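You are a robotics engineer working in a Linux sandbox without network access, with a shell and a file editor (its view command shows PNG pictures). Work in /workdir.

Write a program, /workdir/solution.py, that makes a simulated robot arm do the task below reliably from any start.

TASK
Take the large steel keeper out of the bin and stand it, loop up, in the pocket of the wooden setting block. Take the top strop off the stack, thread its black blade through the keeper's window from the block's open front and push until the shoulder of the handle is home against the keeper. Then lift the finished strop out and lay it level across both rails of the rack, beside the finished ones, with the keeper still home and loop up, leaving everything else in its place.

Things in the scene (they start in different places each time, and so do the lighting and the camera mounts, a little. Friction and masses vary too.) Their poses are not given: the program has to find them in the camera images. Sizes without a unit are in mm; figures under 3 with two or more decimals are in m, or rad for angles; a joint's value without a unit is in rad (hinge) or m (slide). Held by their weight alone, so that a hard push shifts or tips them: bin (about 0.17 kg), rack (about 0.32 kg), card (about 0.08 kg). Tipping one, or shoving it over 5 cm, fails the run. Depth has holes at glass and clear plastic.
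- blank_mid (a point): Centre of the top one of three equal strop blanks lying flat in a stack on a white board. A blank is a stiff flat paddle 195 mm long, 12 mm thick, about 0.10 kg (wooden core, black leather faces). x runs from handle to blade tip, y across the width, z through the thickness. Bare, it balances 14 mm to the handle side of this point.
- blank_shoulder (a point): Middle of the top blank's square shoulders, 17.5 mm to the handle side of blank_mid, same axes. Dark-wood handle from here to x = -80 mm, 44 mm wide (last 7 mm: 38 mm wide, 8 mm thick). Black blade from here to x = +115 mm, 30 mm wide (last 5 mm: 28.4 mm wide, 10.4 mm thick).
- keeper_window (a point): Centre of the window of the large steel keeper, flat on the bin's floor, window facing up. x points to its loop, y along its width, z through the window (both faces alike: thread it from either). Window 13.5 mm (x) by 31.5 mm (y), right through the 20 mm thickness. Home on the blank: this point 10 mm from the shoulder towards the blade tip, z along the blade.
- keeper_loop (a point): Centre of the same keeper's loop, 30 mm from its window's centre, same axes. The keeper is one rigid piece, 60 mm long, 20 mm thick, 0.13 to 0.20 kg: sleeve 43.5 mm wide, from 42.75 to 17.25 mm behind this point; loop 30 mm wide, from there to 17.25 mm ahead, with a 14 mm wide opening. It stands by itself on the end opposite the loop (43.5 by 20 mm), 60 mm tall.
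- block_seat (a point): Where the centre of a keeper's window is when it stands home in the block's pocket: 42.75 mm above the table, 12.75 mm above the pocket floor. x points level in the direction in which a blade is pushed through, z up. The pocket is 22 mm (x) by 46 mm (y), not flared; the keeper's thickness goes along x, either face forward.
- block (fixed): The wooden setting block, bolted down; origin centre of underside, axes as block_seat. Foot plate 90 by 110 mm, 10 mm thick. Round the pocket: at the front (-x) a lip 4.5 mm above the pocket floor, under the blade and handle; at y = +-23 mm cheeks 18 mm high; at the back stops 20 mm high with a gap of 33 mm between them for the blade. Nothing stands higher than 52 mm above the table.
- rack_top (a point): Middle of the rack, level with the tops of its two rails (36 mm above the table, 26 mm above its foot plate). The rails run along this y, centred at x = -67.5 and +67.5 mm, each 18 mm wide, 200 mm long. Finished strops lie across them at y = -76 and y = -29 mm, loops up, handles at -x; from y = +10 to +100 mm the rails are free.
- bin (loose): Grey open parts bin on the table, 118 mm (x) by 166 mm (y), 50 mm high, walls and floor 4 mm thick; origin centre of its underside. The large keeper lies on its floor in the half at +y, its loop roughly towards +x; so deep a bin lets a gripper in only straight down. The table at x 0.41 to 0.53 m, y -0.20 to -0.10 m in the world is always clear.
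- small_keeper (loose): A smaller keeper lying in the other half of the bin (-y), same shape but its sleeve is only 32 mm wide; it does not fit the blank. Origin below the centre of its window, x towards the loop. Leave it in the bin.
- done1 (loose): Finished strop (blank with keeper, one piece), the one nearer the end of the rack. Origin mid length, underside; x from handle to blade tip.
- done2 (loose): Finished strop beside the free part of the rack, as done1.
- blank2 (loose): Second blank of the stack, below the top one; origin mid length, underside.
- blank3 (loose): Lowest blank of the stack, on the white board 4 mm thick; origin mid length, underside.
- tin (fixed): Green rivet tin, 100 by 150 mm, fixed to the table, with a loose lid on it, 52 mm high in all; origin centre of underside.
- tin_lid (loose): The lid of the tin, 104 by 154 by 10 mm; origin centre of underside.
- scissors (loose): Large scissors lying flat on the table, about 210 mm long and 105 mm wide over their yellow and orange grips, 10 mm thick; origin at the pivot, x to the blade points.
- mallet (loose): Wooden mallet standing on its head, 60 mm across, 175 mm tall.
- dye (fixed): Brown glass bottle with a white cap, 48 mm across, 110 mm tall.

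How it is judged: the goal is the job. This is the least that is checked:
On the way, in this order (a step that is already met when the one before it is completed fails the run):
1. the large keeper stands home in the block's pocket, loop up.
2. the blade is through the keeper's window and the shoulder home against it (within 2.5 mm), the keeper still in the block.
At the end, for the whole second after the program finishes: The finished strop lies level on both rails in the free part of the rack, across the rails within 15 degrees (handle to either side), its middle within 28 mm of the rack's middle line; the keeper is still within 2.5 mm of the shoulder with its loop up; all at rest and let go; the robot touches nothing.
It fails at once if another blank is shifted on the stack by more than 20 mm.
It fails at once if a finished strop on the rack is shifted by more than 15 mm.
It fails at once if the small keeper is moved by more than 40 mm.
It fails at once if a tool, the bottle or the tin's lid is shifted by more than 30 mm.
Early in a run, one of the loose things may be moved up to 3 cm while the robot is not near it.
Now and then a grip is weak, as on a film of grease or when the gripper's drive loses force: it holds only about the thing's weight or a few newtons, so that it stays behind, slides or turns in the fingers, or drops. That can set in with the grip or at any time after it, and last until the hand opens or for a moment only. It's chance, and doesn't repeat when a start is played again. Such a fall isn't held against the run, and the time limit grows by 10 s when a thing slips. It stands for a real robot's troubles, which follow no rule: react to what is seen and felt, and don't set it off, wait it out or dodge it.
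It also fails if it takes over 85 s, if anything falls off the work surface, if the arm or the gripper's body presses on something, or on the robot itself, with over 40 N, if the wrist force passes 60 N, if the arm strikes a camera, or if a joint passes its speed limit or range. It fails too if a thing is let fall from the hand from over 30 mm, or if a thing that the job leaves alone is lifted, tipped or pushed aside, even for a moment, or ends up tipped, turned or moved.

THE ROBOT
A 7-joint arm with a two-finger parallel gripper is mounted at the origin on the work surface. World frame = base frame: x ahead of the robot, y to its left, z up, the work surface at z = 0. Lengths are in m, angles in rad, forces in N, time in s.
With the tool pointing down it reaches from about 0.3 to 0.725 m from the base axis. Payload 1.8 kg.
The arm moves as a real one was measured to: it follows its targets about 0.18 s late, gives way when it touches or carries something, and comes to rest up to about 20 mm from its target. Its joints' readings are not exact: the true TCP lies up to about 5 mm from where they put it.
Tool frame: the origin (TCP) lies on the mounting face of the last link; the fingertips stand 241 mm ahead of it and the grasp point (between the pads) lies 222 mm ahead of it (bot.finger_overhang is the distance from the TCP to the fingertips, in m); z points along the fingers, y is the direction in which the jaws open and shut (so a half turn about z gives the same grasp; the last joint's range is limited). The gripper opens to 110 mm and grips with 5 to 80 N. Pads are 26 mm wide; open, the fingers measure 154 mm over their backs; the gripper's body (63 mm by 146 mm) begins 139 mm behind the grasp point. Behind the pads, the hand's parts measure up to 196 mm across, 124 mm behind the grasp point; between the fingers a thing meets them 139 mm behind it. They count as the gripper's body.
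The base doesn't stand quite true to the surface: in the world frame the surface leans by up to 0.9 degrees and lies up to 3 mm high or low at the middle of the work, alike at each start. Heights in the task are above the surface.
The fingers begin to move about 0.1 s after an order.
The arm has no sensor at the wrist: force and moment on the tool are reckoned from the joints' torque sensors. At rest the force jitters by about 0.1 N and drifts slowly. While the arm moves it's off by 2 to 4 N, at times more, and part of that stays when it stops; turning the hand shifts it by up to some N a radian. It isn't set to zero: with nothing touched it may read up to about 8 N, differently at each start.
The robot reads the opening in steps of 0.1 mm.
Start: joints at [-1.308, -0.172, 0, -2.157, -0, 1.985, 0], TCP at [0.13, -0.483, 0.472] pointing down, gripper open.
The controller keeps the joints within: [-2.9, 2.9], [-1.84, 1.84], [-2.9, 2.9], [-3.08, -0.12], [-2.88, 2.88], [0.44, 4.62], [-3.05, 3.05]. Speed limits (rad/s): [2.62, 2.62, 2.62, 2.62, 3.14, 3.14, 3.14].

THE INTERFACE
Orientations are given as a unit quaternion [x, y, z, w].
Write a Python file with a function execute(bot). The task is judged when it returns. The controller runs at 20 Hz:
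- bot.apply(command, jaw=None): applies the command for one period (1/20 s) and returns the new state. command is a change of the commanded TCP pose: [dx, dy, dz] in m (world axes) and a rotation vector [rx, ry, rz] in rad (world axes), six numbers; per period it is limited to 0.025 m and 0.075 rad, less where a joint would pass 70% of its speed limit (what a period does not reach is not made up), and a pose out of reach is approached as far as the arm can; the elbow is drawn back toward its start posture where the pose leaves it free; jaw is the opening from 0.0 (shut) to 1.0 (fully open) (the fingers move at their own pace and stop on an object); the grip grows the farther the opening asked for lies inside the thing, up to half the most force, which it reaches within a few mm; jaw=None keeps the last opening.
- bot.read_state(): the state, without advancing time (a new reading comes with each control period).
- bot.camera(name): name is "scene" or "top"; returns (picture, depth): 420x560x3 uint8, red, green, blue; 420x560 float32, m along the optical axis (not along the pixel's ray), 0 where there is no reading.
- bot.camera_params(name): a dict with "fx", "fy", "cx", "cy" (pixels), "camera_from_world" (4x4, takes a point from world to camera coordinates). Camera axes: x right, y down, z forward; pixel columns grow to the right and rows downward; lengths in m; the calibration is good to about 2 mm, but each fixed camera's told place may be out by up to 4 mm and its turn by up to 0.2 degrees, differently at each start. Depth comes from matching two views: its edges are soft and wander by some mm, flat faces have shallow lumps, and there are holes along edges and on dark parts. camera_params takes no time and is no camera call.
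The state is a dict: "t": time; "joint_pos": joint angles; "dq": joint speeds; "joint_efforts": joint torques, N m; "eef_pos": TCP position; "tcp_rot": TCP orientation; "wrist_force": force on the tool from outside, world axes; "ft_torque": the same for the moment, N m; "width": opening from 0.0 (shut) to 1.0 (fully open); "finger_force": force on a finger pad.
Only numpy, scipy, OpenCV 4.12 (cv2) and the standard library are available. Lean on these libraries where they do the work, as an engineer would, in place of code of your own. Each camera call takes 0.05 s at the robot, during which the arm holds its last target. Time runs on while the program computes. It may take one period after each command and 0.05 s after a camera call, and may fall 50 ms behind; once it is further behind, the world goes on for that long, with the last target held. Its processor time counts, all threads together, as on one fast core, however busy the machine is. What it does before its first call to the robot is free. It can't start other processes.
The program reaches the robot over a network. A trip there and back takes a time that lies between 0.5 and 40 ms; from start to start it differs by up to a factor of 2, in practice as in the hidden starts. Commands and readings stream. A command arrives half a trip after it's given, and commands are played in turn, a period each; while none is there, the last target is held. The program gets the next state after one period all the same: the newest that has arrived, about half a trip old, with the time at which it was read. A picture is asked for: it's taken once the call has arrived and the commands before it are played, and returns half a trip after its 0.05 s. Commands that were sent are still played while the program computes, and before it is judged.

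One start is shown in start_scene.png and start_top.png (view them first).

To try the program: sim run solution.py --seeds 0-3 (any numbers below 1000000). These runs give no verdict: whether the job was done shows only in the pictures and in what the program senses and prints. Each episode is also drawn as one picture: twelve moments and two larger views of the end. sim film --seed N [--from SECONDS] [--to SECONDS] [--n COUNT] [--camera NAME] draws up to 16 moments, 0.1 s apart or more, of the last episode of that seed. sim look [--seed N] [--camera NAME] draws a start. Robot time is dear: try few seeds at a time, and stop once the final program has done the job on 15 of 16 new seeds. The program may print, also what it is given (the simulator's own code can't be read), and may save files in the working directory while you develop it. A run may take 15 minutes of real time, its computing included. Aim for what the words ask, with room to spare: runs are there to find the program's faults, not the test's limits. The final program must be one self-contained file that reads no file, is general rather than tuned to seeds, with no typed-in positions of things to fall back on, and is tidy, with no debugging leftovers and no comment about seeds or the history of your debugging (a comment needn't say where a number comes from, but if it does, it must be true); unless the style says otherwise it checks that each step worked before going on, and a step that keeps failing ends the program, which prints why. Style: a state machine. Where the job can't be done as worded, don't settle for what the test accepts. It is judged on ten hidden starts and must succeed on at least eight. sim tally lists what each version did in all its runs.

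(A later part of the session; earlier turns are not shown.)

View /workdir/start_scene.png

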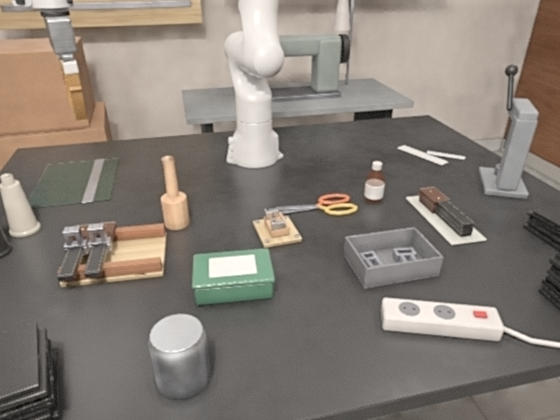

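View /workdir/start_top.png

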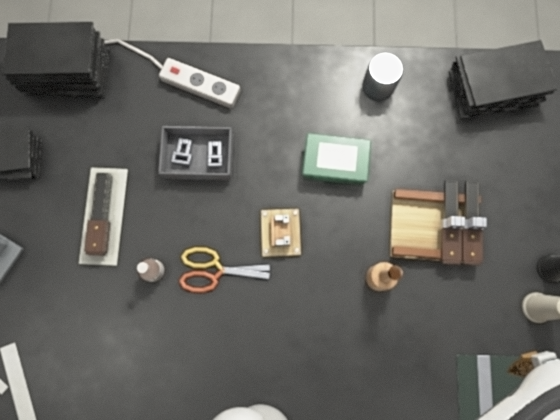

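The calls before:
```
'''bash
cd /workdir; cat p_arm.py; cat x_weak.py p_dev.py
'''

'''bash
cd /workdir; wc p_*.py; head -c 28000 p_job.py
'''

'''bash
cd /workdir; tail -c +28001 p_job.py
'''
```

```text
# ----------------------------------------------------------------------- arm

LINKS = [(0, .333, 0), (0, 0, -1), (0, .316, 1), (.0825, 0, 1),     # a, d, sin(alpha); m
         (-.0825, .384, -1), (0, 0, 1), (.088, .107, 1)]
# The arm's stiffness, damping and joint friction (SI), estimated from its logged motion.
TOOL_STIFFNESS, JOINT_STIFFNESS = np.repeat([600, 15], 3), np.diag([40, 30, 50, 25, 35, 25, 10])
TOOL_DAMPING, JOINT_DAMPING = np.repeat([45, 1.5], 3), np.diag([2.5, 6, 3.5, 5, 2.6, 1.5, 0.8])
FRICTION = np.array([0.7, 1.4, 0.7, 1.1, 0.65, 0.7, 0.42])
POINT_MASSES, ROTOR_INERTIA = {3: 7.0, 5: 4.0, 6: 4.0}, np.diag([0.27] * 4 + [0.1] * 3)
SPEED_LIMITS = np.array([2.62] * 4 + [3.14] * 3)
BREAKAWAY = np.array([2.5, 1.3, 2.5, 1.3, 1, 1, 1]) / 1000   # joint errors met with the full friction torque
SLIDING = np.array([4, 20, 4, 20, 15, 20, 15]) / 1000        # joint speeds at which that help is halved
SAG = 2.5                                     # mm by which the empty arm hangs below its target
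HAND_LOAD = 2.5                               # N of the hand's weight that cause the sag
TO_SI = np.repeat([1e-3, 1], 3)
FULL_OPENING = 110.0
MOST_FORCE = 35                               # N, as read


def arm_model(joints):
    """The TCP's Jacobian and a rough inertia matrix."""
    frame, frames = np.eye(4), []
    for (a, d, sa), angle in zip(LINKS, joints):
        ca, c, s = 1 - abs(sa), np.cos(angle), np.sin(angle)
        frame = frame @ [[c, -s, 0, a], [s * ca, c * ca, -sa, -d * sa],
                         [s * sa, c * sa, ca, d * ca], [0, 0, 0, 1]]
        frames.append(frame)
    axes, origins = np.array(frames)[:, :3, 2], np.array(frames)[:, :3, 3]
    inertia = ROTOR_INERTIA.copy()
    for joint, mass in POINT_MASSES.items():
        lever = np.cross(axes, origins[joint] - origins)[:joint + 1]
        inertia[:joint + 1, :joint + 1] += mass * lever @ lever.T
    return np.vstack([np.cross(axes, origins[-1] - origins).T, axes.T]), inertia


def progress(time, lasts, ramp):
    """Share of a leg done: a steady speed between two cosine ramps."""
    def run_up(t):
        early = np.clip(t, 0, ramp)
        return (early - ramp / np.pi * np.sin(np.pi * early / ramp)) / 2 + max(t - ramp, 0)

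    return (run_up(time) - run_up(time - lasts + ramp)) / (lasts - ramp)


class Failure(Exception):
    """The job cannot go on."""


class GripLost(Exception):
    """The fingers no longer hold the thing."""


class Arm:
    """Servos a tool frame, fixed to the hand, along a path.

    The hand frame has the TCP's axes and lies midway between the fingertips.
    """

    def __init__(self, bot, base):
        self.bot, self.base = bot, base
        self.tips = shift(0, 0, 1000 * bot.finger_overhang)
        self.state = bot.read_state()
        self.command = shift(0, 0, SAG) @ self.flange
        self.opening = FULL_OPENING
        self.load = HAND_LOAD
        self.trim = np.zeros(7)               # integrated joint torques
        self.last_error, self.last_rate = np.zeros(7), np.zeros(7)
        self.drift = np.zeros(7)              # joint speeds of the elbow's own motion
        self.forces = deque([self.state["wrist_force"]], 6)
        self.unloaded = self.force()          # the force reading with nothing touched
        self.held_width = None                # of the thing in the hand
        self.tool = np.eye(4)
        self.target = self.eased = self.expected = self.pose

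    @property
    def flange(self):
        pose = shift(1000 * self.state["eef_pos"])
        pose[:3, :3] = Rotation.from_quat(self.state["tcp_rot"]).as_matrix()
        return pose

    @property
    def hand(self):
        return self.base @ self.flange @ self.tips

    @property
    def pose(self):
        return self.hand @ self.tool

    @property
    def width(self):
        return self.state["width"] * FULL_OPENING

    @property
    def firm(self):
        return self.state["finger_force"] > 25

    def use_tool(self, tool):
        self.target, self.eased, self.expected = (
            pose @ inv(self.tool) @ tool for pose in (self.target, self.eased, self.expected))
        self.tool = tool

    def step(self, target=None, free=(), push=(0, 0, 0)):
        """One period.  Along the free directions the tool floats, driven by the push (N)."""
        target = self.target if target is None else target
        pose = self.pose
        advance = between(self.target, target)
        loose = sum((np.outer(d, d) for d in free), np.zeros((3, 3)))
        advance[:3] -= loose @ advance[:3]
        self.target, self.eased, self.expected = (
            shift(loose @ (pose - p)[:3, 3]) @ p for p in (target, self.eased, self.expected))
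        error = between(pose, self.expected)
        self.eased = nudge(self.eased, 0.52 * between(self.eased, self.target))
        self.expected = nudge(self.expected, 0.52 * between(self.expected, self.eased))

        at_flange, inertia = arm_model(self.state["joint_pos"])
        lever = self.flange[:3, :3] @ (self.tips @ self.tool)[:3, 3] / 1000
        at_tool = np.vstack([at_flange[:3] + np.cross(at_flange[3:].T, lever).T, at_flange[3:]])
        at_tool = np.kron(np.eye(2), self.base[:3, :3]) @ at_tool
        stiffness = at_flange.T * TOOL_STIFFNESS @ at_flange + JOINT_STIFFNESS
        damping = at_flange.T * TOOL_DAMPING @ at_flange + JOINT_DAMPING
        to_joints = np.linalg.pinv(at_tool)
        error, rate = to_joints @ (error * TO_SI), to_joints @ (advance * TO_SI) / DT
        speeding = np.clip((rate - self.last_rate) / DT, -4, 4)
        self.last_rate = rate
        self.drift += 0.18 * (self.state["dq"] - to_joints @ at_tool @ self.state["dq"] - self.drift)

        # Joints that the elbow's drift keeps sliding need no help to break away.
        ahead = error + 0.15 * (error - self.last_error) / DT
        self.last_error = error
        urge = np.clip(ahead / BREAKAWAY, -1, 1)
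        urge /= 1 + (self.drift / SLIDING) ** 2
        calm = 1 / (1 + (norm(rate) / 0.3) ** 2)
        self.trim = np.clip(self.trim + 0.6 * DT * calm * (stiffness @ error + FRICTION * urge),
                            -4 * FRICTION, 4 * FRICTION)
        torque = (0.92 * FRICTION * np.clip(urge + rate / 0.012 + self.drift / 0.04, -1, 1)
                  + self.trim + 0.2 * stiffness @ ahead + damping @ rate + inertia @ speeding
                  + at_tool[:3].T @ push + at_flange[2] * self.load)
        lead = at_flange @ np.linalg.solve(stiffness, torque) / TO_SI
        change = between(self.command, nudge(inv(self.base) @ self.target @ inv(self.tips @ self.tool), lead))
        change /= max(1, norm(change[:3]) / 24.5, norm(change[3:]) / 0.073,
                      *abs(np.linalg.pinv(at_flange) @ (change * TO_SI)) / (0.55 * SPEED_LIMITS * DT))
        self.command = nudge(self.command, change)
        self.state = self.bot.apply(change * TO_SI, self.opening / FULL_OPENING)
        self.forces.append(self.state["wrist_force"])
        if norm(self.force()) > MOST_FORCE:
            raise Failure("the hand has run into something")
        if self.held_width and self.width < self.held_width - 8:
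            raise GripLost

    def wait(self, seconds):
        for _ in range(round(seconds / DT)):
            self.step()

    def settle(self, within=0.7, patience=0.8):
        close = 0
        for _ in range(round(patience / DT)):
            self.step()
            close = close + 1 if norm(between(self.pose, self.target)[:3]) < within else 0
            if close >= 2:
                return

    def move(self, *poses, speed=400, accel=800, overlap=0.3):
        """Go through the poses, each leg blending into the next."""
        start, legs, begin, last = self.target, [], 0.0, 0.0
        for a, b in zip((start, *poses), poses):
            twist = between(a, b)
            flange = between(a @ inv(self.tips @ self.tool), b @ inv(self.tips @ self.tool))
            length, angle = max(norm(twist[:3]), norm(flange[:3])), norm(twist[3:])
            ramp = max(min(np.sqrt(1.5 * length / accel), 1.5 * speed / accel),
                       min(np.sqrt(angle / 2), 0.5), 0.22)
            lasts = ramp + max(length / speed, angle / 1.0, ramp)
            begin += last - overlap * min(last, lasts)
            legs.append((begin, lasts, ramp, twist))
            last = lasts
        for time in np.arange(DT, begin + last + DT, DT):
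            pose = start
            for begin, lasts, ramp, twist in legs:
                pose = nudge(pose, twist * progress(time - begin, lasts, ramp))
            self.step(pose)

    def force(self, samples=2):
        return np.mean(list(self.forces)[-samples:], 0)

    def touch(self, direction, distance, speed=25, firm=3.5, tare=True):
        """Advance until something resists; tells whether it did."""
        start, trim = self.target, self.trim
        if tare:
            self.unloaded = self.force(6)
        for gone in np.arange(speed * DT, distance + 0.35 * speed, speed * DT):
            self.step(shift(direction * min(gone, distance)) @ start)
            resisted = (self.unloaded - self.force()) @ direction
            behind = between(self.pose, self.expected)[:3] @ direction - speed * DT
            if (resisted > firm and behind > 1.5) or resisted > firm + 4 or behind > firm + 3:
                self.yield_along(direction)
                self.trim = trim
                return True
        return False

    def scrub(self, frame, seconds, z_share=1.0):
        """Press lightly along the frame's x and sweep across it; tells whether the tool slipped in."""
        ahead, push = frame[:3, 0], 4.0
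        stuck_at = (inv(frame) @ self.pose)[0, 3]
        centre = self.target
        for time in np.arange(0, seconds, DT):
            sweep = (-min(3.2 + 0.6 * time, 4.5) * np.sin(2 * np.pi * time / 0.95),
                     -z_share * (2.2 + 0.55 * time) * np.sin(2 * np.pi * time / 2.3))
            aim = shift(frame[:3, 1:3] @ sweep) @ centre
            push = np.clip(push + 0.1 * (2.3 - (self.unloaded - self.force(6)) @ ahead), 3.3, 7)
            self.step(aim, [ahead], push * ahead)
            if (inv(frame) @ self.pose)[0, 3] > stuck_at + 0.8:
                self.target = shift(0.75 * between(self.target, self.pose)[:3]) @ self.target
                self.yield_along(ahead)
                return True
        return False

    def yield_along(self, direction):
        """Give up the part of the target that lies beyond a contact."""
        back = shift(direction * (between(self.target, self.pose)[:3] @ direction))
        self.target = self.eased = self.expected = back @ self.target
        self.last_error = np.zeros(7)

    def correct(self, offset):
        """Take in that the hand really is this far from where it was believed to be."""
        self.base, self.target, self.eased, self.expected = (
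            shift(offset) @ pose for pose in (self.base, self.target, self.eased, self.expected))

    def grip(self, narrowest, widest, weight):
        """Close gently; tells whether the fingers hold, firmly, something of the right width."""
        opening = self.opening
        for _ in range(3):
            while self.opening > max(narrowest - 14, 0):
                self.opening = max(self.opening - 3, 0)
                self.step()
            self.wait(0.2)
            if not narrowest - 6 < self.width < widest + 2:
                return False
            if self.firm:
                self.held_width, self.load = narrowest, HAND_LOAD + weight
                return True
            self.opening = opening
            self.wait(0.4)
        return False

    def release(self, opening):
        self.held_width, self.load, self.opening = None, HAND_LOAD, opening
        self.use_tool(np.eye(4))
        self.wait(0.35)


_ST={};_say=Job.say
def say(s,t):_ST.setdefault(t,s.bot.read_state()['t']);_say(s,t)
Job.say=say
class WRAP:
    def __init__(s,b):s.b=b;s.finger_overhang=b.finger_overhang;s.camera=b.camera;s.camera_params=b.camera_params;s.on=None;s.n=0
    def f(s,st):return dict(st,finger_force=40.) if s.on else st
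    def read_state(s):return s.f(s.b.read_state())
    def apply(s,c,j):
        st=s.b.read_state();name,dt,force,dur=WEAK
        if s.on is None and st['t']>_ST.get(name,999)+dt:s.on=st['t'];s.j=st['width']+1.2/110;s.j0=j;print('WEAK on',WEAK,st['t'])
        if s.on:
            s.n=s.n+1 if st['finger_force']<.15 else 0
            if j>s.j0+.02 or s.n>4 or st['t']>s.on+dur:s.on=0;print('WEAK off',st['t'],st['finger_force'])
            else:s.j+=np.clip(st['finger_force']-force,-2,8)*.012/110;j=s.j
        return s.f(s.b.apply(c,j))

import pickle,traceback
np.set_printoptions(precision=2,suppress=True,linewidth=200)
_L=[];_F=[];_V=[];_step=Arm.step;_fit=fit_edges;_ex=execute;_vi=View.__init__;_B=[]
def step(s,*a,**k):
    try:_step(s,*a,**k)
    finally:_L.append(dict(s.state,pose=s.pose,exp=s.expected,trim=s.trim,hand=s.hand))
Arm.step=step
def vi(s,c,fr):
    _vi(s,c,fr);s.k=len(_V);_V.append((c.name,fr,_B[0].read_state()['t'],c.pose))
View.__init__=vi
def nm(so):return next((k for k,v in globals().items() if v is so),None)
def fit_edges(views,bodies,twists,screens=(),pivot=None):
    r=_fit(views,bodies,twists,screens,pivot);_F.append(dict(v=[(v.k,v.camera.pose) for v in views],b=[(nm(a),p) for a,p in bodies],s=[(nm(a),p) for a,p in screens],r=r,tw=twists,pivot=pivot));return r
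def execute(bot):
    _B.append(bot);key='%05d'%(int(abs(bot.camera_params('top')['camera_from_world'][0][3])*1e9)%10**5);print('LOG',key)
    try:_ex(WRAP(bot) if 'WRAP' in globals() else bot)
    except Exception:print(traceback.format_exc()[-900:])
    finally:pickle.dump(dict(L=_L,F=_F,V=_V,top_p=bot.camera_params('top'),scene_p=bot.camera_params('scene')),open('/workdir/d/r%s.pk'%key,'wb'))
_J=[];_ji=Job.__init__
def ji(s,b):_ji(s,b);_J.append(s)
Job.__init__=ji
def _tr(cls,n,fmt):
    f=getattr(cls,n) if cls else globals()[n]
    def g(*a,**k):
        r=f(*a,**k);print('          .%.1f'%_B[0].read_state()['t'],n,*fmt(a,r));return r
    setattr(cls,n,g) if cls else globals().__setitem__(n,g)
_tr(Arm,'touch',lambda a,r:(r,_J[0].in_seat()));_tr(Arm,'scrub',lambda a,r:(r,_J[0].in_seat()));_tr(Arm,'correct',lambda a,r:(a[1],));_tr(Arm,'grip',lambda a,r:(r,round(a[0].width,1)))
_tr(None,'blade_droop',lambda a,r:(r,));_tr(None,'keeper_gap',lambda a,r:(r,));_tr(None,'fit_held_keeper',lambda a,r:(between(a[2],r[0]),r[1]));_tr(None,'find_fallen_keeper',lambda a,r:(r[1],None if r[0] is None else (r[0][:3,3],r[0][2,:3])));_tr(None,'find_fallen_blank',lambda a,r:(r[1],None if r[0] is None else (r[0][:3,3],r[0][:3,0])))
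```

```text
  249  1459 11806 p_arm.py
   29    97  1997 p_dev.py
   84   299  2161 p_head.py
  559  2895 26240 p_job.py
  449  2833 22432 p_vis.py
 1370  7583 64636 total
# ----------------------------------------------------------------------- job

DOWN = turn(X, 180)                           # the hand pointing down
CLEAR_SPOT = (470, -150)                      # middle of the table area that is always clear
LOOP_WIDTH, SLEEVE_WIDTH, KEEPER_THICKNESS, HANDLE_WIDTH = 30, 43.5, 20, 44
KEEPER_WEIGHT, BLANK_WEIGHT = 1.6, 1.0        # N
CARRY_HEIGHT = 120                            # a strop clears standing keepers
HOME = 106                                    # the blade's tip beyond the seat, all pushed home
MOST_TRIES = 5
TIME_LIMIT = 85                               # s

# The hand's pose in the frame of the thing that it holds.  The slanted grasp
# turns a flat keeper upright with the hand never more than 45 degrees off plumb.
FLAT_GRASP = shift(31, 0, -2) @ DOWN
SLANT_GRASP = shift(27, 0, 3) @ turn(Y, 45) @ DOWN
HANDLE_GRASP = shift(-19, 0, -3.5) @ DOWN


def handy(grasp):
    """Of a grasp and its half turn, the one that keeps the last joint nearer its middle."""
    return grasp if abs(heading(grasp)) < 110 else grasp @ turn(Z, 180)


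class Job:
    """The state machine: each state is a method that returns the next one."""

    def __init__(self, bot):
        self.bot = bot
        self.top, self.scene = Camera(bot, "top"), Camera(bot, "scene")
        self.keeper = self.blank = self.rack = None      # where each was last known to be
        self.threaded = False                 # the blank carries the keeper
        self.after_loss = self.find_keeper    # the state that follows a lost grip

    def run(self):
        state, tries = self.survey, Counter()
        while state:
            tries[state] += 1
            if tries[state] > MOST_TRIES:
                raise Failure(f"{state.__name__} has not led on after {MOST_TRIES} tries")
            self.say(state.__name__)
            try:
                state = state()
            except GripLost:
                state = self.let_go("it slipped from the fingers")

    def say(self, text):
        print(f"{self.bot.read_state()['t']:5.1f} s  {text}")

    # ---- looking

    def view(self, camera, frames=1):
        return View(camera, [self.bot.camera(camera.name) for _ in range(frames)])

    def glance(self, *cameras):
        views = [self.view(camera) for camera in cameras or (self.top, self.scene)]
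        self.arm.state = self.bot.read_state()
        return views

    def fingers(self):
        return [(FINGER, self.arm.hand @ turn(Z, side) @ shift(0, self.arm.width / 2, 0)) for side in (0, 180)]

    def whole_hand(self):
        return [*self.fingers(), (PALM, self.arm.hand)]

    def register(self, view, solid, pose, mm, screens=()):
        """Shift the scene camera until it agrees with the top one about where a thing is."""
        motion, _ = fit_edges([view], [(solid, pose)], [slide(X, mm), slide(Y, mm)], screens)
        self.scene.pose = inv(motion) @ self.scene.pose

    def find_upright_hand(self, scene, mm):
        """Correct the arm's readings by the fingers' outline and the palm's depth."""
        hand = self.arm.hand
        sight = unit(carry(hand, (0, 0, -80)) - self.scene.eye)
        level = unit(np.cross(sight, Z))
        motion, score = fit_edges([scene], self.fingers(),
                                  [slide(level, mm), slide(np.cross(level, sight), mm)], [(PALM, hand)])
        x, y, z = carry(inv(motion @ hand), scene.cloud(2)).T
        slope = sight @ hand[:3, 0]
        proud = x + np.sign(slope) * PALM_FACE
        on_palm = (abs(y) < 60) & (abs(z + 194) < 22) & (abs(proud) < 15)
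        farther = np.median(proud[on_palm]) / slope if abs(slope) > 0.45 and on_palm.sum() > 50 else 0
        if score > 0.33:
            self.arm.correct(motion[:3, 3] + farther * sight)

    def find_slanted_hand(self, views, screens=()):
        """Correct the arm's readings by the fingers as both cameras see them."""
        motion, score = fit_edges(views, self.fingers(), [slide(axis, 5) for axis in (X, Y, Z)],
                                  [(PALM, self.arm.hand), *screens])
        if score > 0.4:
            self.arm.correct(motion[:3, 3])

    def find_rack(self, top):
        rack, _ = match_heights(top.height_map(), RACK.parts + FINISHED.parts, range(-18, 19, 6))
        rack, score = fit_lying([top], RACK, rack, 10, 7, [(FINISHED, rack)])
        if score > 0.35:
            self.rack = rack

    def among_finished(self, pose):
        """Whether a thing lies where the rack's finished strops do."""
        x, y = (inv(self.rack) @ pose)[:2, 3]
        return abs(x) < 80 and -110 < y < 0

    def in_seat(self):
        """The tool's position in the seat's frame."""
        return (inv(self.seat) @ self.arm.pose)[:3, 3]

    # ---- moves that several states share

    def stand_clear(self, place):
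        """Withdraw the empty hand until the arm no longer hides a place from the top camera."""
        arm, y = self.arm, place[1, 3]
        near_side = np.clip(arm.target[1, 3], -200, 200)
        if -400 < near_side - y < 250:
            near_side = y - 400 if y > 80 else y + 250
        out = arm.target @ shift(0, 0, -45)
        way_out = [at_height(out, max(out[2, 3], 105))] if arm.target[2, 3] < 110 else []
        arm.move(*way_out, placed(CLEAR_SPOT[0], near_side, 150, 0) @ DOWN)
        arm.wait(0.1)

    def let_go(self, why):
        """Open the hand and turn to looking for the thing that it held."""
        self.say(why)
        place = self.arm.hand
        if self.after_loss == self.find_keeper:
            self.keeper = place
        else:
            self.blank = place
        self.arm.release(self.arm.width + 14)
        return self.after_loss

    def put_down(self, pose, why):
        """Lower a badly held thing from a pose until it rests, and let go."""
        self.arm.move(pose)
        self.arm.touch(-Z, pose[2, 3] + 20, 35)
        return self.let_go(why)

    def lower_into_pocket(self, attitude):
        """Lower the keeper, whose window is the tool: between the cheeks, back to the stops, down."""
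        arm = self.arm
        arm.move(self.seat @ shift(-3, -0.2, 26) @ attitude)
        arm.settle(0.6, 0.5)
        for _ in range(3):
            if not arm.touch(-Z, self.in_seat()[2] - 12) or self.in_seat()[2] < 15:
                break
            if not arm.scrub(self.seat @ turn(Y, 90), 3.5, 0.3):
                return False
        side = (inv(self.seat) @ arm.target)[1, 3]
        for back in (1.8, 3.3, 4.8):
            arm.move(self.seat @ shift(back, side, 9) @ attitude)
            arm.settle(0.8, 0.35)
            arm.touch(-Z, 14)
            if self.in_seat()[2] < 2.5:
                return True
        return self.in_seat()[2] < 6          # hard against the stops, it cannot be on the lip

    # ---- states: the keeper

    def survey(self):
        top, scene = self.view(self.top, 2), self.view(self.scene, 2)
        self.arm = Arm(self.bot, level_cameras([top, scene]))
        self.ground = top.height_map()
        block, _ = match_heights(self.ground, BLOCK.parts, (-100, -90, -80))
        block, _ = match_heights(self.ground, BLOCK.parts, range(0, 360, 6), block[:3, 3], 20)
        self.block, score = fit_lying([top], BLOCK, fit_lying([top], BLOCK, block)[0], 2, 2)
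        if score < 0.4:
            raise Failure("the setting block is not to be seen")
        self.seat = self.block @ SEAT_IN_BLOCK
        self.register(scene, BLOCK, self.block, 14)
        self.scene_at_block, self.base_at_block = self.scene.pose, self.arm.base
        self.find_rack(top)
        if self.rack is None:
            raise Failure("the rack is not to be seen")
        return self.find_keeper

    def find_keeper(self):
        self.after_loss, self.scene.pose = self.find_keeper, self.scene_at_block
        if self.keeper is not None:
            self.stand_clear(self.keeper)
        top, scene = views = self.glance()
        if is_seated(views, self.seat):
            return self.find_blank
        heights = top.height_map()
        self.bin, _ = fit_lying([top], BIN, match_heights(heights, BIN_IN_DEPTH, range(-20, 21, 5))[0], 9, 6)
        walls = [(BIN, self.bin)]
        place, _ = match_heights(heights, KEEPER.at(shift(0, 0, 14)), range(-45, 46, 5),
                                 carry(self.bin, (-12, 38, 0)), 28, 4, 1)
        found = [fit_lying([top], KEEPER, raised(place, 14), screens=walls)]
        if self.keeper is not None:
            found += [find_fallen_keeper(views, heights, points)
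                      for points in changes(heights, self.ground, self.keeper[:3, 3], 170)[:4] if len(points) < 700]
            found = [f for f in found if f[1] and not self.among_finished(f[0])]
        keeper, score = max(found, key=lambda f: f[1])
        if score < 0.3:
            self.say("the large keeper is not to be seen")
            return self.find_keeper
        if self.keeper is None:
            self.ground = without(self.ground, KEEPER, keeper)
        self.keeper, self.earlier = keeper, scene
        self.register(scene, KEEPER, keeper, 6, walls)
        return self.regrasp_keeper if self.ready_for_slant() else self.pick_keeper

    def ready_for_slant(self):
        """Whether the keeper, either face forward, lies or stands so that the slanted grasp is free."""
        for keeper in (self.keeper, self.keeper @ turn(X, 180)):
            flat = keeper[2, 2] > 0.9 and norm(keeper[:3, 3] - (*CLEAR_SPOT, 10)) < 50
            upright = keeper[2, 0] > 0.9 and norm((keeper - self.seat)[:2, 3] * (2, 1)) < 150
            if (flat or upright) and keeper[:3, 1] @ self.seat[:3, 1] < -0.9:
                self.keeper = keeper
                return True
        return False

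    def grasp_from_above(self, opening):
        """The grasp on a flat keeper's loop, leaning just enough for the fingers' backs to clear the bin."""
        finger = np.linspace(*FINGER.ends.swapaxes(0, 1), 7).reshape(-1, 3) + (0, opening / 2, 0)
        backs = np.vstack(both_sides(finger))

        def rolled(degrees):
            return self.keeper @ shift(0, 0, 4) @ turn(X, degrees) @ shift(0, 0, -4) @ FLAT_GRASP

        def room(grasp):
            return min(BIN_WALLS.distance(carry(inv(self.bin) @ grasp, backs)).min(), 3.5)

        return max((rolled(degrees) for degrees in sorted(range(-16, 17, 2), key=abs)), key=room)

    def pick_keeper(self):
        arm, keeper = self.arm, self.keeper
        flat = keeper[2, 2] > 0.9
        if flat:
            width = LOOP_WIDTH
            grasp = handy(self.grasp_from_above(width + 11))
        else:
            width, corners = KEEPER_THICKNESS, carry(keeper, KEEPER.corners)
            grasp = handy(placed(*corners.mean(0)[:2], corners[:, 2].max() - 18, heading(keeper, 2) + 90) @ DOWN)
        arm.opening = width + 11
        hover = at_height(grasp, max(68, grasp[2, 3] + 40))
        arm.move(at_height(grasp, max(arm.target[2, 3] - 25, hover[2, 3])), hover, overlap=0.7)
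        arm.settle(1.5, 0.5)
        scene, = self.glance(self.scene)
        if has_moved(carry(self.bin, [(57, -83, 50), (57, 83, 50)]), self.earlier, scene):
            return self.let_go("the bin has been moved")
        self.find_upright_hand(scene, 10)
        arm.move(raised(grasp, 22), grasp, speed=80)
        arm.settle(1.0, 0.3)
        if not arm.grip(width, SLEEVE_WIDTH, KEEPER_WEIGHT):
            return self.let_go("no firm hold on the keeper")
        arm.use_tool(inv(grasp) @ keeper)
        return self.lay_keeper if flat else self.topple_keeper

    def lay_keeper(self):
        arm = self.arm
        spot = placed(*CLEAR_SPOT, 10, heading(self.block) + 180) @ shift(-20, 0, 0)
        arm.move(at_height(arm.target, 90), at_height(spot, 90), raised(spot, 36))
        arm.wait(0.1)
        hanging = arm.touch(-Z, 26, 50)
        if hanging or not arm.touch(-Z, 22) or arm.pose[2, 3] > 17:
            return self.let_go("the keeper has shifted in the fingers")
        self.keeper = placed(*arm.pose[:2, 3], 10, heading(arm.pose))
        arm.release(LOOP_WIDTH + 26)
        return self.regrasp_keeper

    def topple_keeper(self):
        """Lean a keeper that is held by its faces on the table, so that it settles flat."""
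        arm = self.arm
        arm.use_tool(np.eye(4))
        above = placed(CLEAR_SPOT[0] + 10, CLEAR_SPOT[1], 110, np.copysign(90, heading(arm.hand))) @ DOWN
        arm.move(at_height(arm.target, max(110, arm.target[2, 3] + 35)), above)
        return self.put_down(nudge(at_height(above, 55), spin(Y, 35)), "the keeper is set down to lie flat")

    def regrasp_keeper(self):
        arm, self.scene.pose = self.arm, self.scene_at_block
        hover = self.keeper @ SLANT_GRASP @ shift(0, 0, -20)
        arm.opening = LOOP_WIDTH + 26
        if norm(between(arm.hand, hover)[:3]) < 50 and arm.hand[:3, 1] @ hover[:3, 1] > 0:
            arm.move(hover)
        else:
            arm.move(at_height(arm.target, 135), at_height(hover, 135), hover)
        arm.settle(1.5, 0.4)
        views = self.glance()
        self.find_slanted_hand(views)
        self.keeper, score = fit_lying(views[:1], KEEPER, self.keeper, 8, 8, self.whole_hand())
        if score < 0.4:
            return self.let_go("the keeper is not where it was left")
        arm.move(self.keeper @ SLANT_GRASP)
        arm.opening = LOOP_WIDTH + 10
        arm.settle(1.0, 0.5)
        if not arm.grip(LOOP_WIDTH, LOOP_WIDTH, KEEPER_WEIGHT):
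            return self.let_go("no firm hold on the keeper")
        arm.use_tool(inv(SLANT_GRASP))
        arm.move(raised(arm.target, 20 if self.keeper[2, 3] < 15 else 30))
        return self.stand_keeper

    def stand_keeper(self):
        """Turn the keeper upright behind the block and see how it sits in the fingers."""
        arm = self.arm
        show = self.seat @ shift(100, 0, 5 if arm.pose[2, 3] < 35 else 30) @ turn(Z, 180) @ UPRIGHT
        for _ in range(3):
            arm.move(show)
            arm.settle(1.5, 0.4)
            views = self.glance()
            self.find_slanted_hand(views, [(KEEPER, arm.pose)])
            seen, score = fit_held_keeper(*views, arm.pose, self.whole_hand())
            tool = inv(arm.hand) @ seen
            lean = (show @ inv(tool))[:3, 2] @ -self.seat[:3, 0]
            if score < 0.33 or not -0.3 < lean < 0.9:
                break
            arm.use_tool(tool)
            if seen[2, 0] > np.cos(np.radians(8)):
                return self.seat_keeper
        return self.put_down(at_height(show, 45), "the keeper does not stay upright in the fingers")

    def seat_keeper(self):
        arm, attitude = self.arm, turn(Z, 180) @ UPRIGHT
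        behind, above = (self.seat @ shift(x, 0, 34) @ attitude for x in (90, -3))
        arm.move(behind, above)
        if not self.lower_into_pocket(attitude):
            self.say("the keeper does not go into the pocket")
            arm.move(above, behind)
            return self.stand_keeper
        self.keeper = arm.pose
        arm.release(LOOP_WIDTH + 20)
        arm.move(arm.target @ shift(0, 0, -60))
        arm.wait(0.1)
        if not is_seated(self.glance(), self.seat):
            return self.let_go("the keeper does not stand home")
        return self.find_blank

    # ---- states: the strop

    def find_blank(self):
        self.after_loss, self.scene.pose = self.find_blank, self.scene_at_block
        untouched = self.blank is None
        stacked = BLANK.at(shift(0, 0, 34))
        self.stand_clear(match_heights(self.ground, stacked, (-10, 0, 10), floor=4)[0] if untouched else self.blank)
        top, scene = views = self.glance()
        heights = top.height_map()
        if untouched:
            place, _ = match_heights(heights, stacked, range(-24, 25, 6), floor=4)
            found = [fit_rivets(top, fit_lying([top], BLANK, raised(place, 34))[0])]
        else:
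            found = [find_fallen_blank(top, points)
                     for points in changes(heights, self.ground, self.blank[:3, 3], 280)[:4]]
            self.find_rack(top)
            found = [f for f in found if f[1] and not self.among_finished(f[0])]
        blank, contrast = max(found, key=lambda f: f[1], default=(None, 0))
        if contrast < 14:
            self.say("the blank is not to be seen")
            return self.find_blank
        if untouched:
            self.unstacked = np.where(np.isfinite(heights), without(heights, BLANK, blank), self.ground)
            self.unstacked = without(self.unstacked, KEEPER, self.seat @ UPRIGHT)
        self.found, self.earlier = blank, scene
        self.gap = keeper_gap(top, blank)
        self.threaded = self.gap is not None
        if not (untouched or self.threaded or is_seated(views, self.seat)):
            self.say("the keeper is neither on the blade nor in the block")
            self.keeper = self.blank = blank
            return self.find_keeper
        self.scene.pose = blank @ inv(fit_rivets(scene, blank, 10, 7)[0]) @ self.scene.pose
        return self.pick_blank

    def pick_blank(self):
        arm, blank = self.arm, self.found
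        grasp = blank @ HANDLE_GRASP
        if not -150 < heading(grasp) < 110:
            grasp = grasp @ turn(Z, 180)
        untouched = self.blank is None
        arm.opening = 24 if untouched else HANDLE_WIDTH + 16
        arm.move(at_height(grasp, 130), raised(grasp, 28 if untouched else 55), overlap=0.5)
        arm.settle(1.5, 0.5)
        scene, = self.glance(self.scene)
        if has_moved(carry(blank, BLANK.parts[-1][1]), self.earlier, scene):
            self.say("the blank has been moved")
            return self.find_blank
        self.find_upright_hand(scene, 7)
        self.scene.pose = self.scene_at_block
        if untouched:
            # Feel for the handle's top, so that the fingertips stop short of the next blank.
            arm.move(raised(grasp, 17))
            if not arm.touch(-Z, 15, 20):
                self.say("the handle is not under the fingers")
                return self.find_blank
            arm.correct(Z * (blank[2, 3] + 6 - arm.pose[2, 3]))
            arm.move(raised(grasp, 14))
            arm.opening, self.ground = HANDLE_WIDTH + 16, self.unstacked
            arm.wait(0.2)
        arm.move(grasp, speed=60, accel=300)
        arm.settle(0.7, 0.5)
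        if not arm.grip(HANDLE_WIDTH, HANDLE_WIDTH, BLANK_WEIGHT):
            return self.let_go("no firm hold on the handle")
        arm.use_tool(inv(arm.hand) @ blank @ shift(0, (inv(blank) @ arm.hand)[1, 3], 0))
        if not self.threaded:
            return self.carry_blank
        if is_seated([scene], self.seat):
            arm.use_tool(arm.tool @ BLADE_TIP)
            return self.thread_blade
        return self.reseat_strop

    def carry_blank(self):
        arm = self.arm
        start, end = (at_height(p, CARRY_HEIGHT) for p in (arm.target, self.seat @ shift(-145, 0, 0)))
        arm.move(start, end, self.seat @ shift(-137, 0, 0))
        arm.use_tool(arm.tool @ BLADE_TIP)
        return self.aim_blade

    def aim_blade(self):
        """Hold the tip before the window and see where it really is."""
        arm, pivot = self.arm, HANDLE_GRASP[0, 3]
        for _ in range(3):
            arm.move(self.seat @ shift(-22, 0, 0))
            arm.settle(1.0, 0.5)
            top, scene = views = self.glance()
            blank = arm.pose @ inv(BLADE_TIP)
            droop = blade_droop(views, blank, pivot)
            if droop is None or not is_seated(views, self.seat):
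                break
            # Short of a slip, the height felt at the stack is surer than depth.
            slipped = abs(droop) > 1.7
            blank = pitched(blank, droop if slipped else 0.25 * droop, pivot)
            arm.use_tool(inv(arm.hand) @ blank @ BLADE_TIP)
            if (self.seat @ inv(arm.tool))[2, 2] > -np.cos(np.radians(13)):
                break
            if not slipped:
                arm.correct(blank[:3, 1] * blade_sideways(top, blank))
                if not self.blank_has_slid(scene):
                    arm.move(self.seat @ shift(-32, -0.5, -0.4), accel=300)
                    return self.thread_blade
        return self.put_down(self.seat @ shift(-30, 0, 0), "the blade cannot be aimed at the window")

    def blank_has_slid(self, scene):
        """Whether the blank has slid lengthwise in the fingers; if so, the tool follows it."""
        arm = self.arm
        blank = arm.pose @ inv(BLADE_TIP)
        motion, _ = fit_edges([scene], [(BLANK, blank)], [slide(blank[:3, 0], 16), slide(Z, 2)],
                              [*self.whole_hand(), (BLOCK, self.block), (KEEPER, self.seat @ UPRIGHT)])
        slid = motion[:3, 3] @ blank[:3, 0]
        if abs(slid) > 4.5:
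            self.say(f"the blank has slid {slid:.0f} mm in the fingers")
            arm.use_tool(arm.tool @ shift(slid, 0, 0))
        return abs(slid) > 4.5

    def thread_blade(self):
        """Work the tip through the window and between the stops."""
        arm, ahead = self.arm, self.seat[:3, 0]
        arm.unloaded = arm.force(6)
        for _ in range(6):
            if self.in_seat()[0] > 19 or not arm.touch(ahead, 22 - self.in_seat()[0], 22, tare=False):
                self.threaded = True
                return self.push_home
            if not arm.scrub(self.seat, 5.5, 1.0 if self.in_seat()[0] < 5 else 0.2):
                break
        self.say("the blade does not find its way through")
        arm.move(shift(ahead * (-22 - self.in_seat()[0])) @ arm.pose, speed=50)
        return self.aim_blade

    def push_home(self):
        arm, ahead = self.arm, self.seat[:3, 0]
        if not arm.touch(ahead, max(HOME - 10 - self.in_seat()[0], 0), 65, 7, tare=False):
            stopped = arm.touch(ahead, HOME + 11 - self.in_seat()[0], 25, 7, tare=False)
        else:
            stopped = True
        top, scene = self.glance()
        felt = self.in_seat()[0]
        if not arm.firm or not stopped or felt > HOME + 3.5:
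            return self.regrip_handle
        if felt < HOME - 3.5 and not self.blank_has_slid(scene):
            self.say(f"the shoulder is stuck {HOME - felt:.0f} mm short")
            arm.scrub(self.seat, 2)
        if self.in_seat()[0] < HOME - 3.5:
            return self.push_home
        self.find_rack(top)
        self.base_at_block = arm.base
        return self.lift_strop

    def regrip_handle(self):
        """Take a new hold while the keeper in the block carries the blank."""
        arm = self.arm
        self.blank_has_slid(*self.glance(self.scene))
        tip = self.in_seat()
        blank = self.seat @ shift(min(tip[0], HOME) - 115, tip[1], -0.5)
        grasp = handy(blank @ HANDLE_GRASP) if arm.hand[:3, 0] @ blank[:3, 0] > 0 \
            else blank @ HANDLE_GRASP @ turn(Z, 180)
        arm.release(HANDLE_WIDTH + 10)
        arm.move(grasp)
        arm.settle()
        if not arm.grip(HANDLE_WIDTH, HANDLE_WIDTH, BLANK_WEIGHT):
            return self.let_go("no firm hold on the handle")
        arm.use_tool(inv(grasp) @ blank @ BLADE_TIP)
        return self.thread_blade

    def lift_strop(self):
        arm = self.arm
        arm.use_tool(arm.tool @ inv(BLADE_TIP))
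        seated = arm.target
        arm.load += KEEPER_WEIGHT
        arm.move(raised(seated, 28), speed=50)
        arm.wait(0.1)
        droop = blade_droop([self.view(self.scene, 2)], arm.pose, HANDLE_GRASP[0, 3])
        if arm.firm and droop is not None and droop < 6:
            return self.rack_strop
        self.say("the strop sags in the fingers")
        arm.touch(-Z, 28, 35)
        arm.use_tool(arm.tool @ BLADE_TIP)
        return self.regrip_handle

    def reseat_strop(self):
        """Bring a strop that was dropped back to the block, to push it home again."""
        arm = self.arm
        arm.use_tool(arm.tool @ shift(10 + self.gap, 0, 0))
        arm.correct((self.base_at_block - arm.base)[:3, 3])
        above = self.seat @ shift(-3, 0, 34)
        arm.move(at_height(arm.target, CARRY_HEIGHT), at_height(above, CARRY_HEIGHT), above)
        if not self.lower_into_pocket(np.eye(4)):
            raise Failure("the strop does not go back into the block")
        arm.use_tool(arm.tool @ shift(105 - self.gap, 0, 0))
        return self.thread_blade

    def rack_strop(self):
        arm = self.arm
        rest = self.rack @ shift(-13, 52, 42)
        height = CARRY_HEIGHT if (inv(self.rack) @ self.seat)[1, 3] < 0 else 80
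        # Carried a little tip up, the keeper tends toward the shoulder.
        start, end = (at_height(pose, height) @ turn(Y, -6) for pose in (arm.target, rest))
        arm.move(start, end, raised(rest, 14), speed=350, accel=700)
        arm.settle(1.5, 0.3)
        if not arm.touch(-Z, 26, firm=5):
            return self.let_go("the rails are not felt under the strop")
        self.blank = rest
        arm.release(HANDLE_WIDTH + 16)
        if arm.state["t"] > TIME_LIMIT - 5:
            arm.move(raised(arm.target, 70))
            self.say("the strop is on the rails; no time is left to inspect it")
            return None
        return self.inspect

    def inspect(self):
        self.stand_clear(self.blank)
        top = self.view(self.top, 2)
        place, _ = match_heights(top.height_map(), STROP.at(shift(0, 0, 42)),
                                 heading(self.rack) + np.arange(-12, 13, 4), self.blank[:3, 3], 25, 10, 1)
        strop, contrast = fit_rivets(top, fit_lying([top], STROP, raised(place, 42))[0])
        gap = keeper_gap(top, strop)
        middle = inv(self.rack) @ strop @ shift(17.5, 0, 0)
        x, y, skew = middle[0, 3], middle[1, 3], heading(middle)
        if contrast < 14 or gap is None or gap > 2.5 or abs(x) > 22 or not 32 < y < 78 or abs(skew) > 10:
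            self.say("the strop does not lie on the rack as it should")
            if self.arm.state["t"] > TIME_LIMIT - 27:
                raise Failure("no time is left to put it right")
            return self.find_blank
        self.say(f"done: strop at ({x:.0f}, {y:.0f}) mm on the rack, {skew:.1f} degrees askew, "
                 f"keeper {gap:.1f} mm from the shoulder")
        return None


def execute(bot):
    job = Job(bot)
    try:
        job.run()
    except Failure as failure:
        job.say(f"giving up: {failure}")
```

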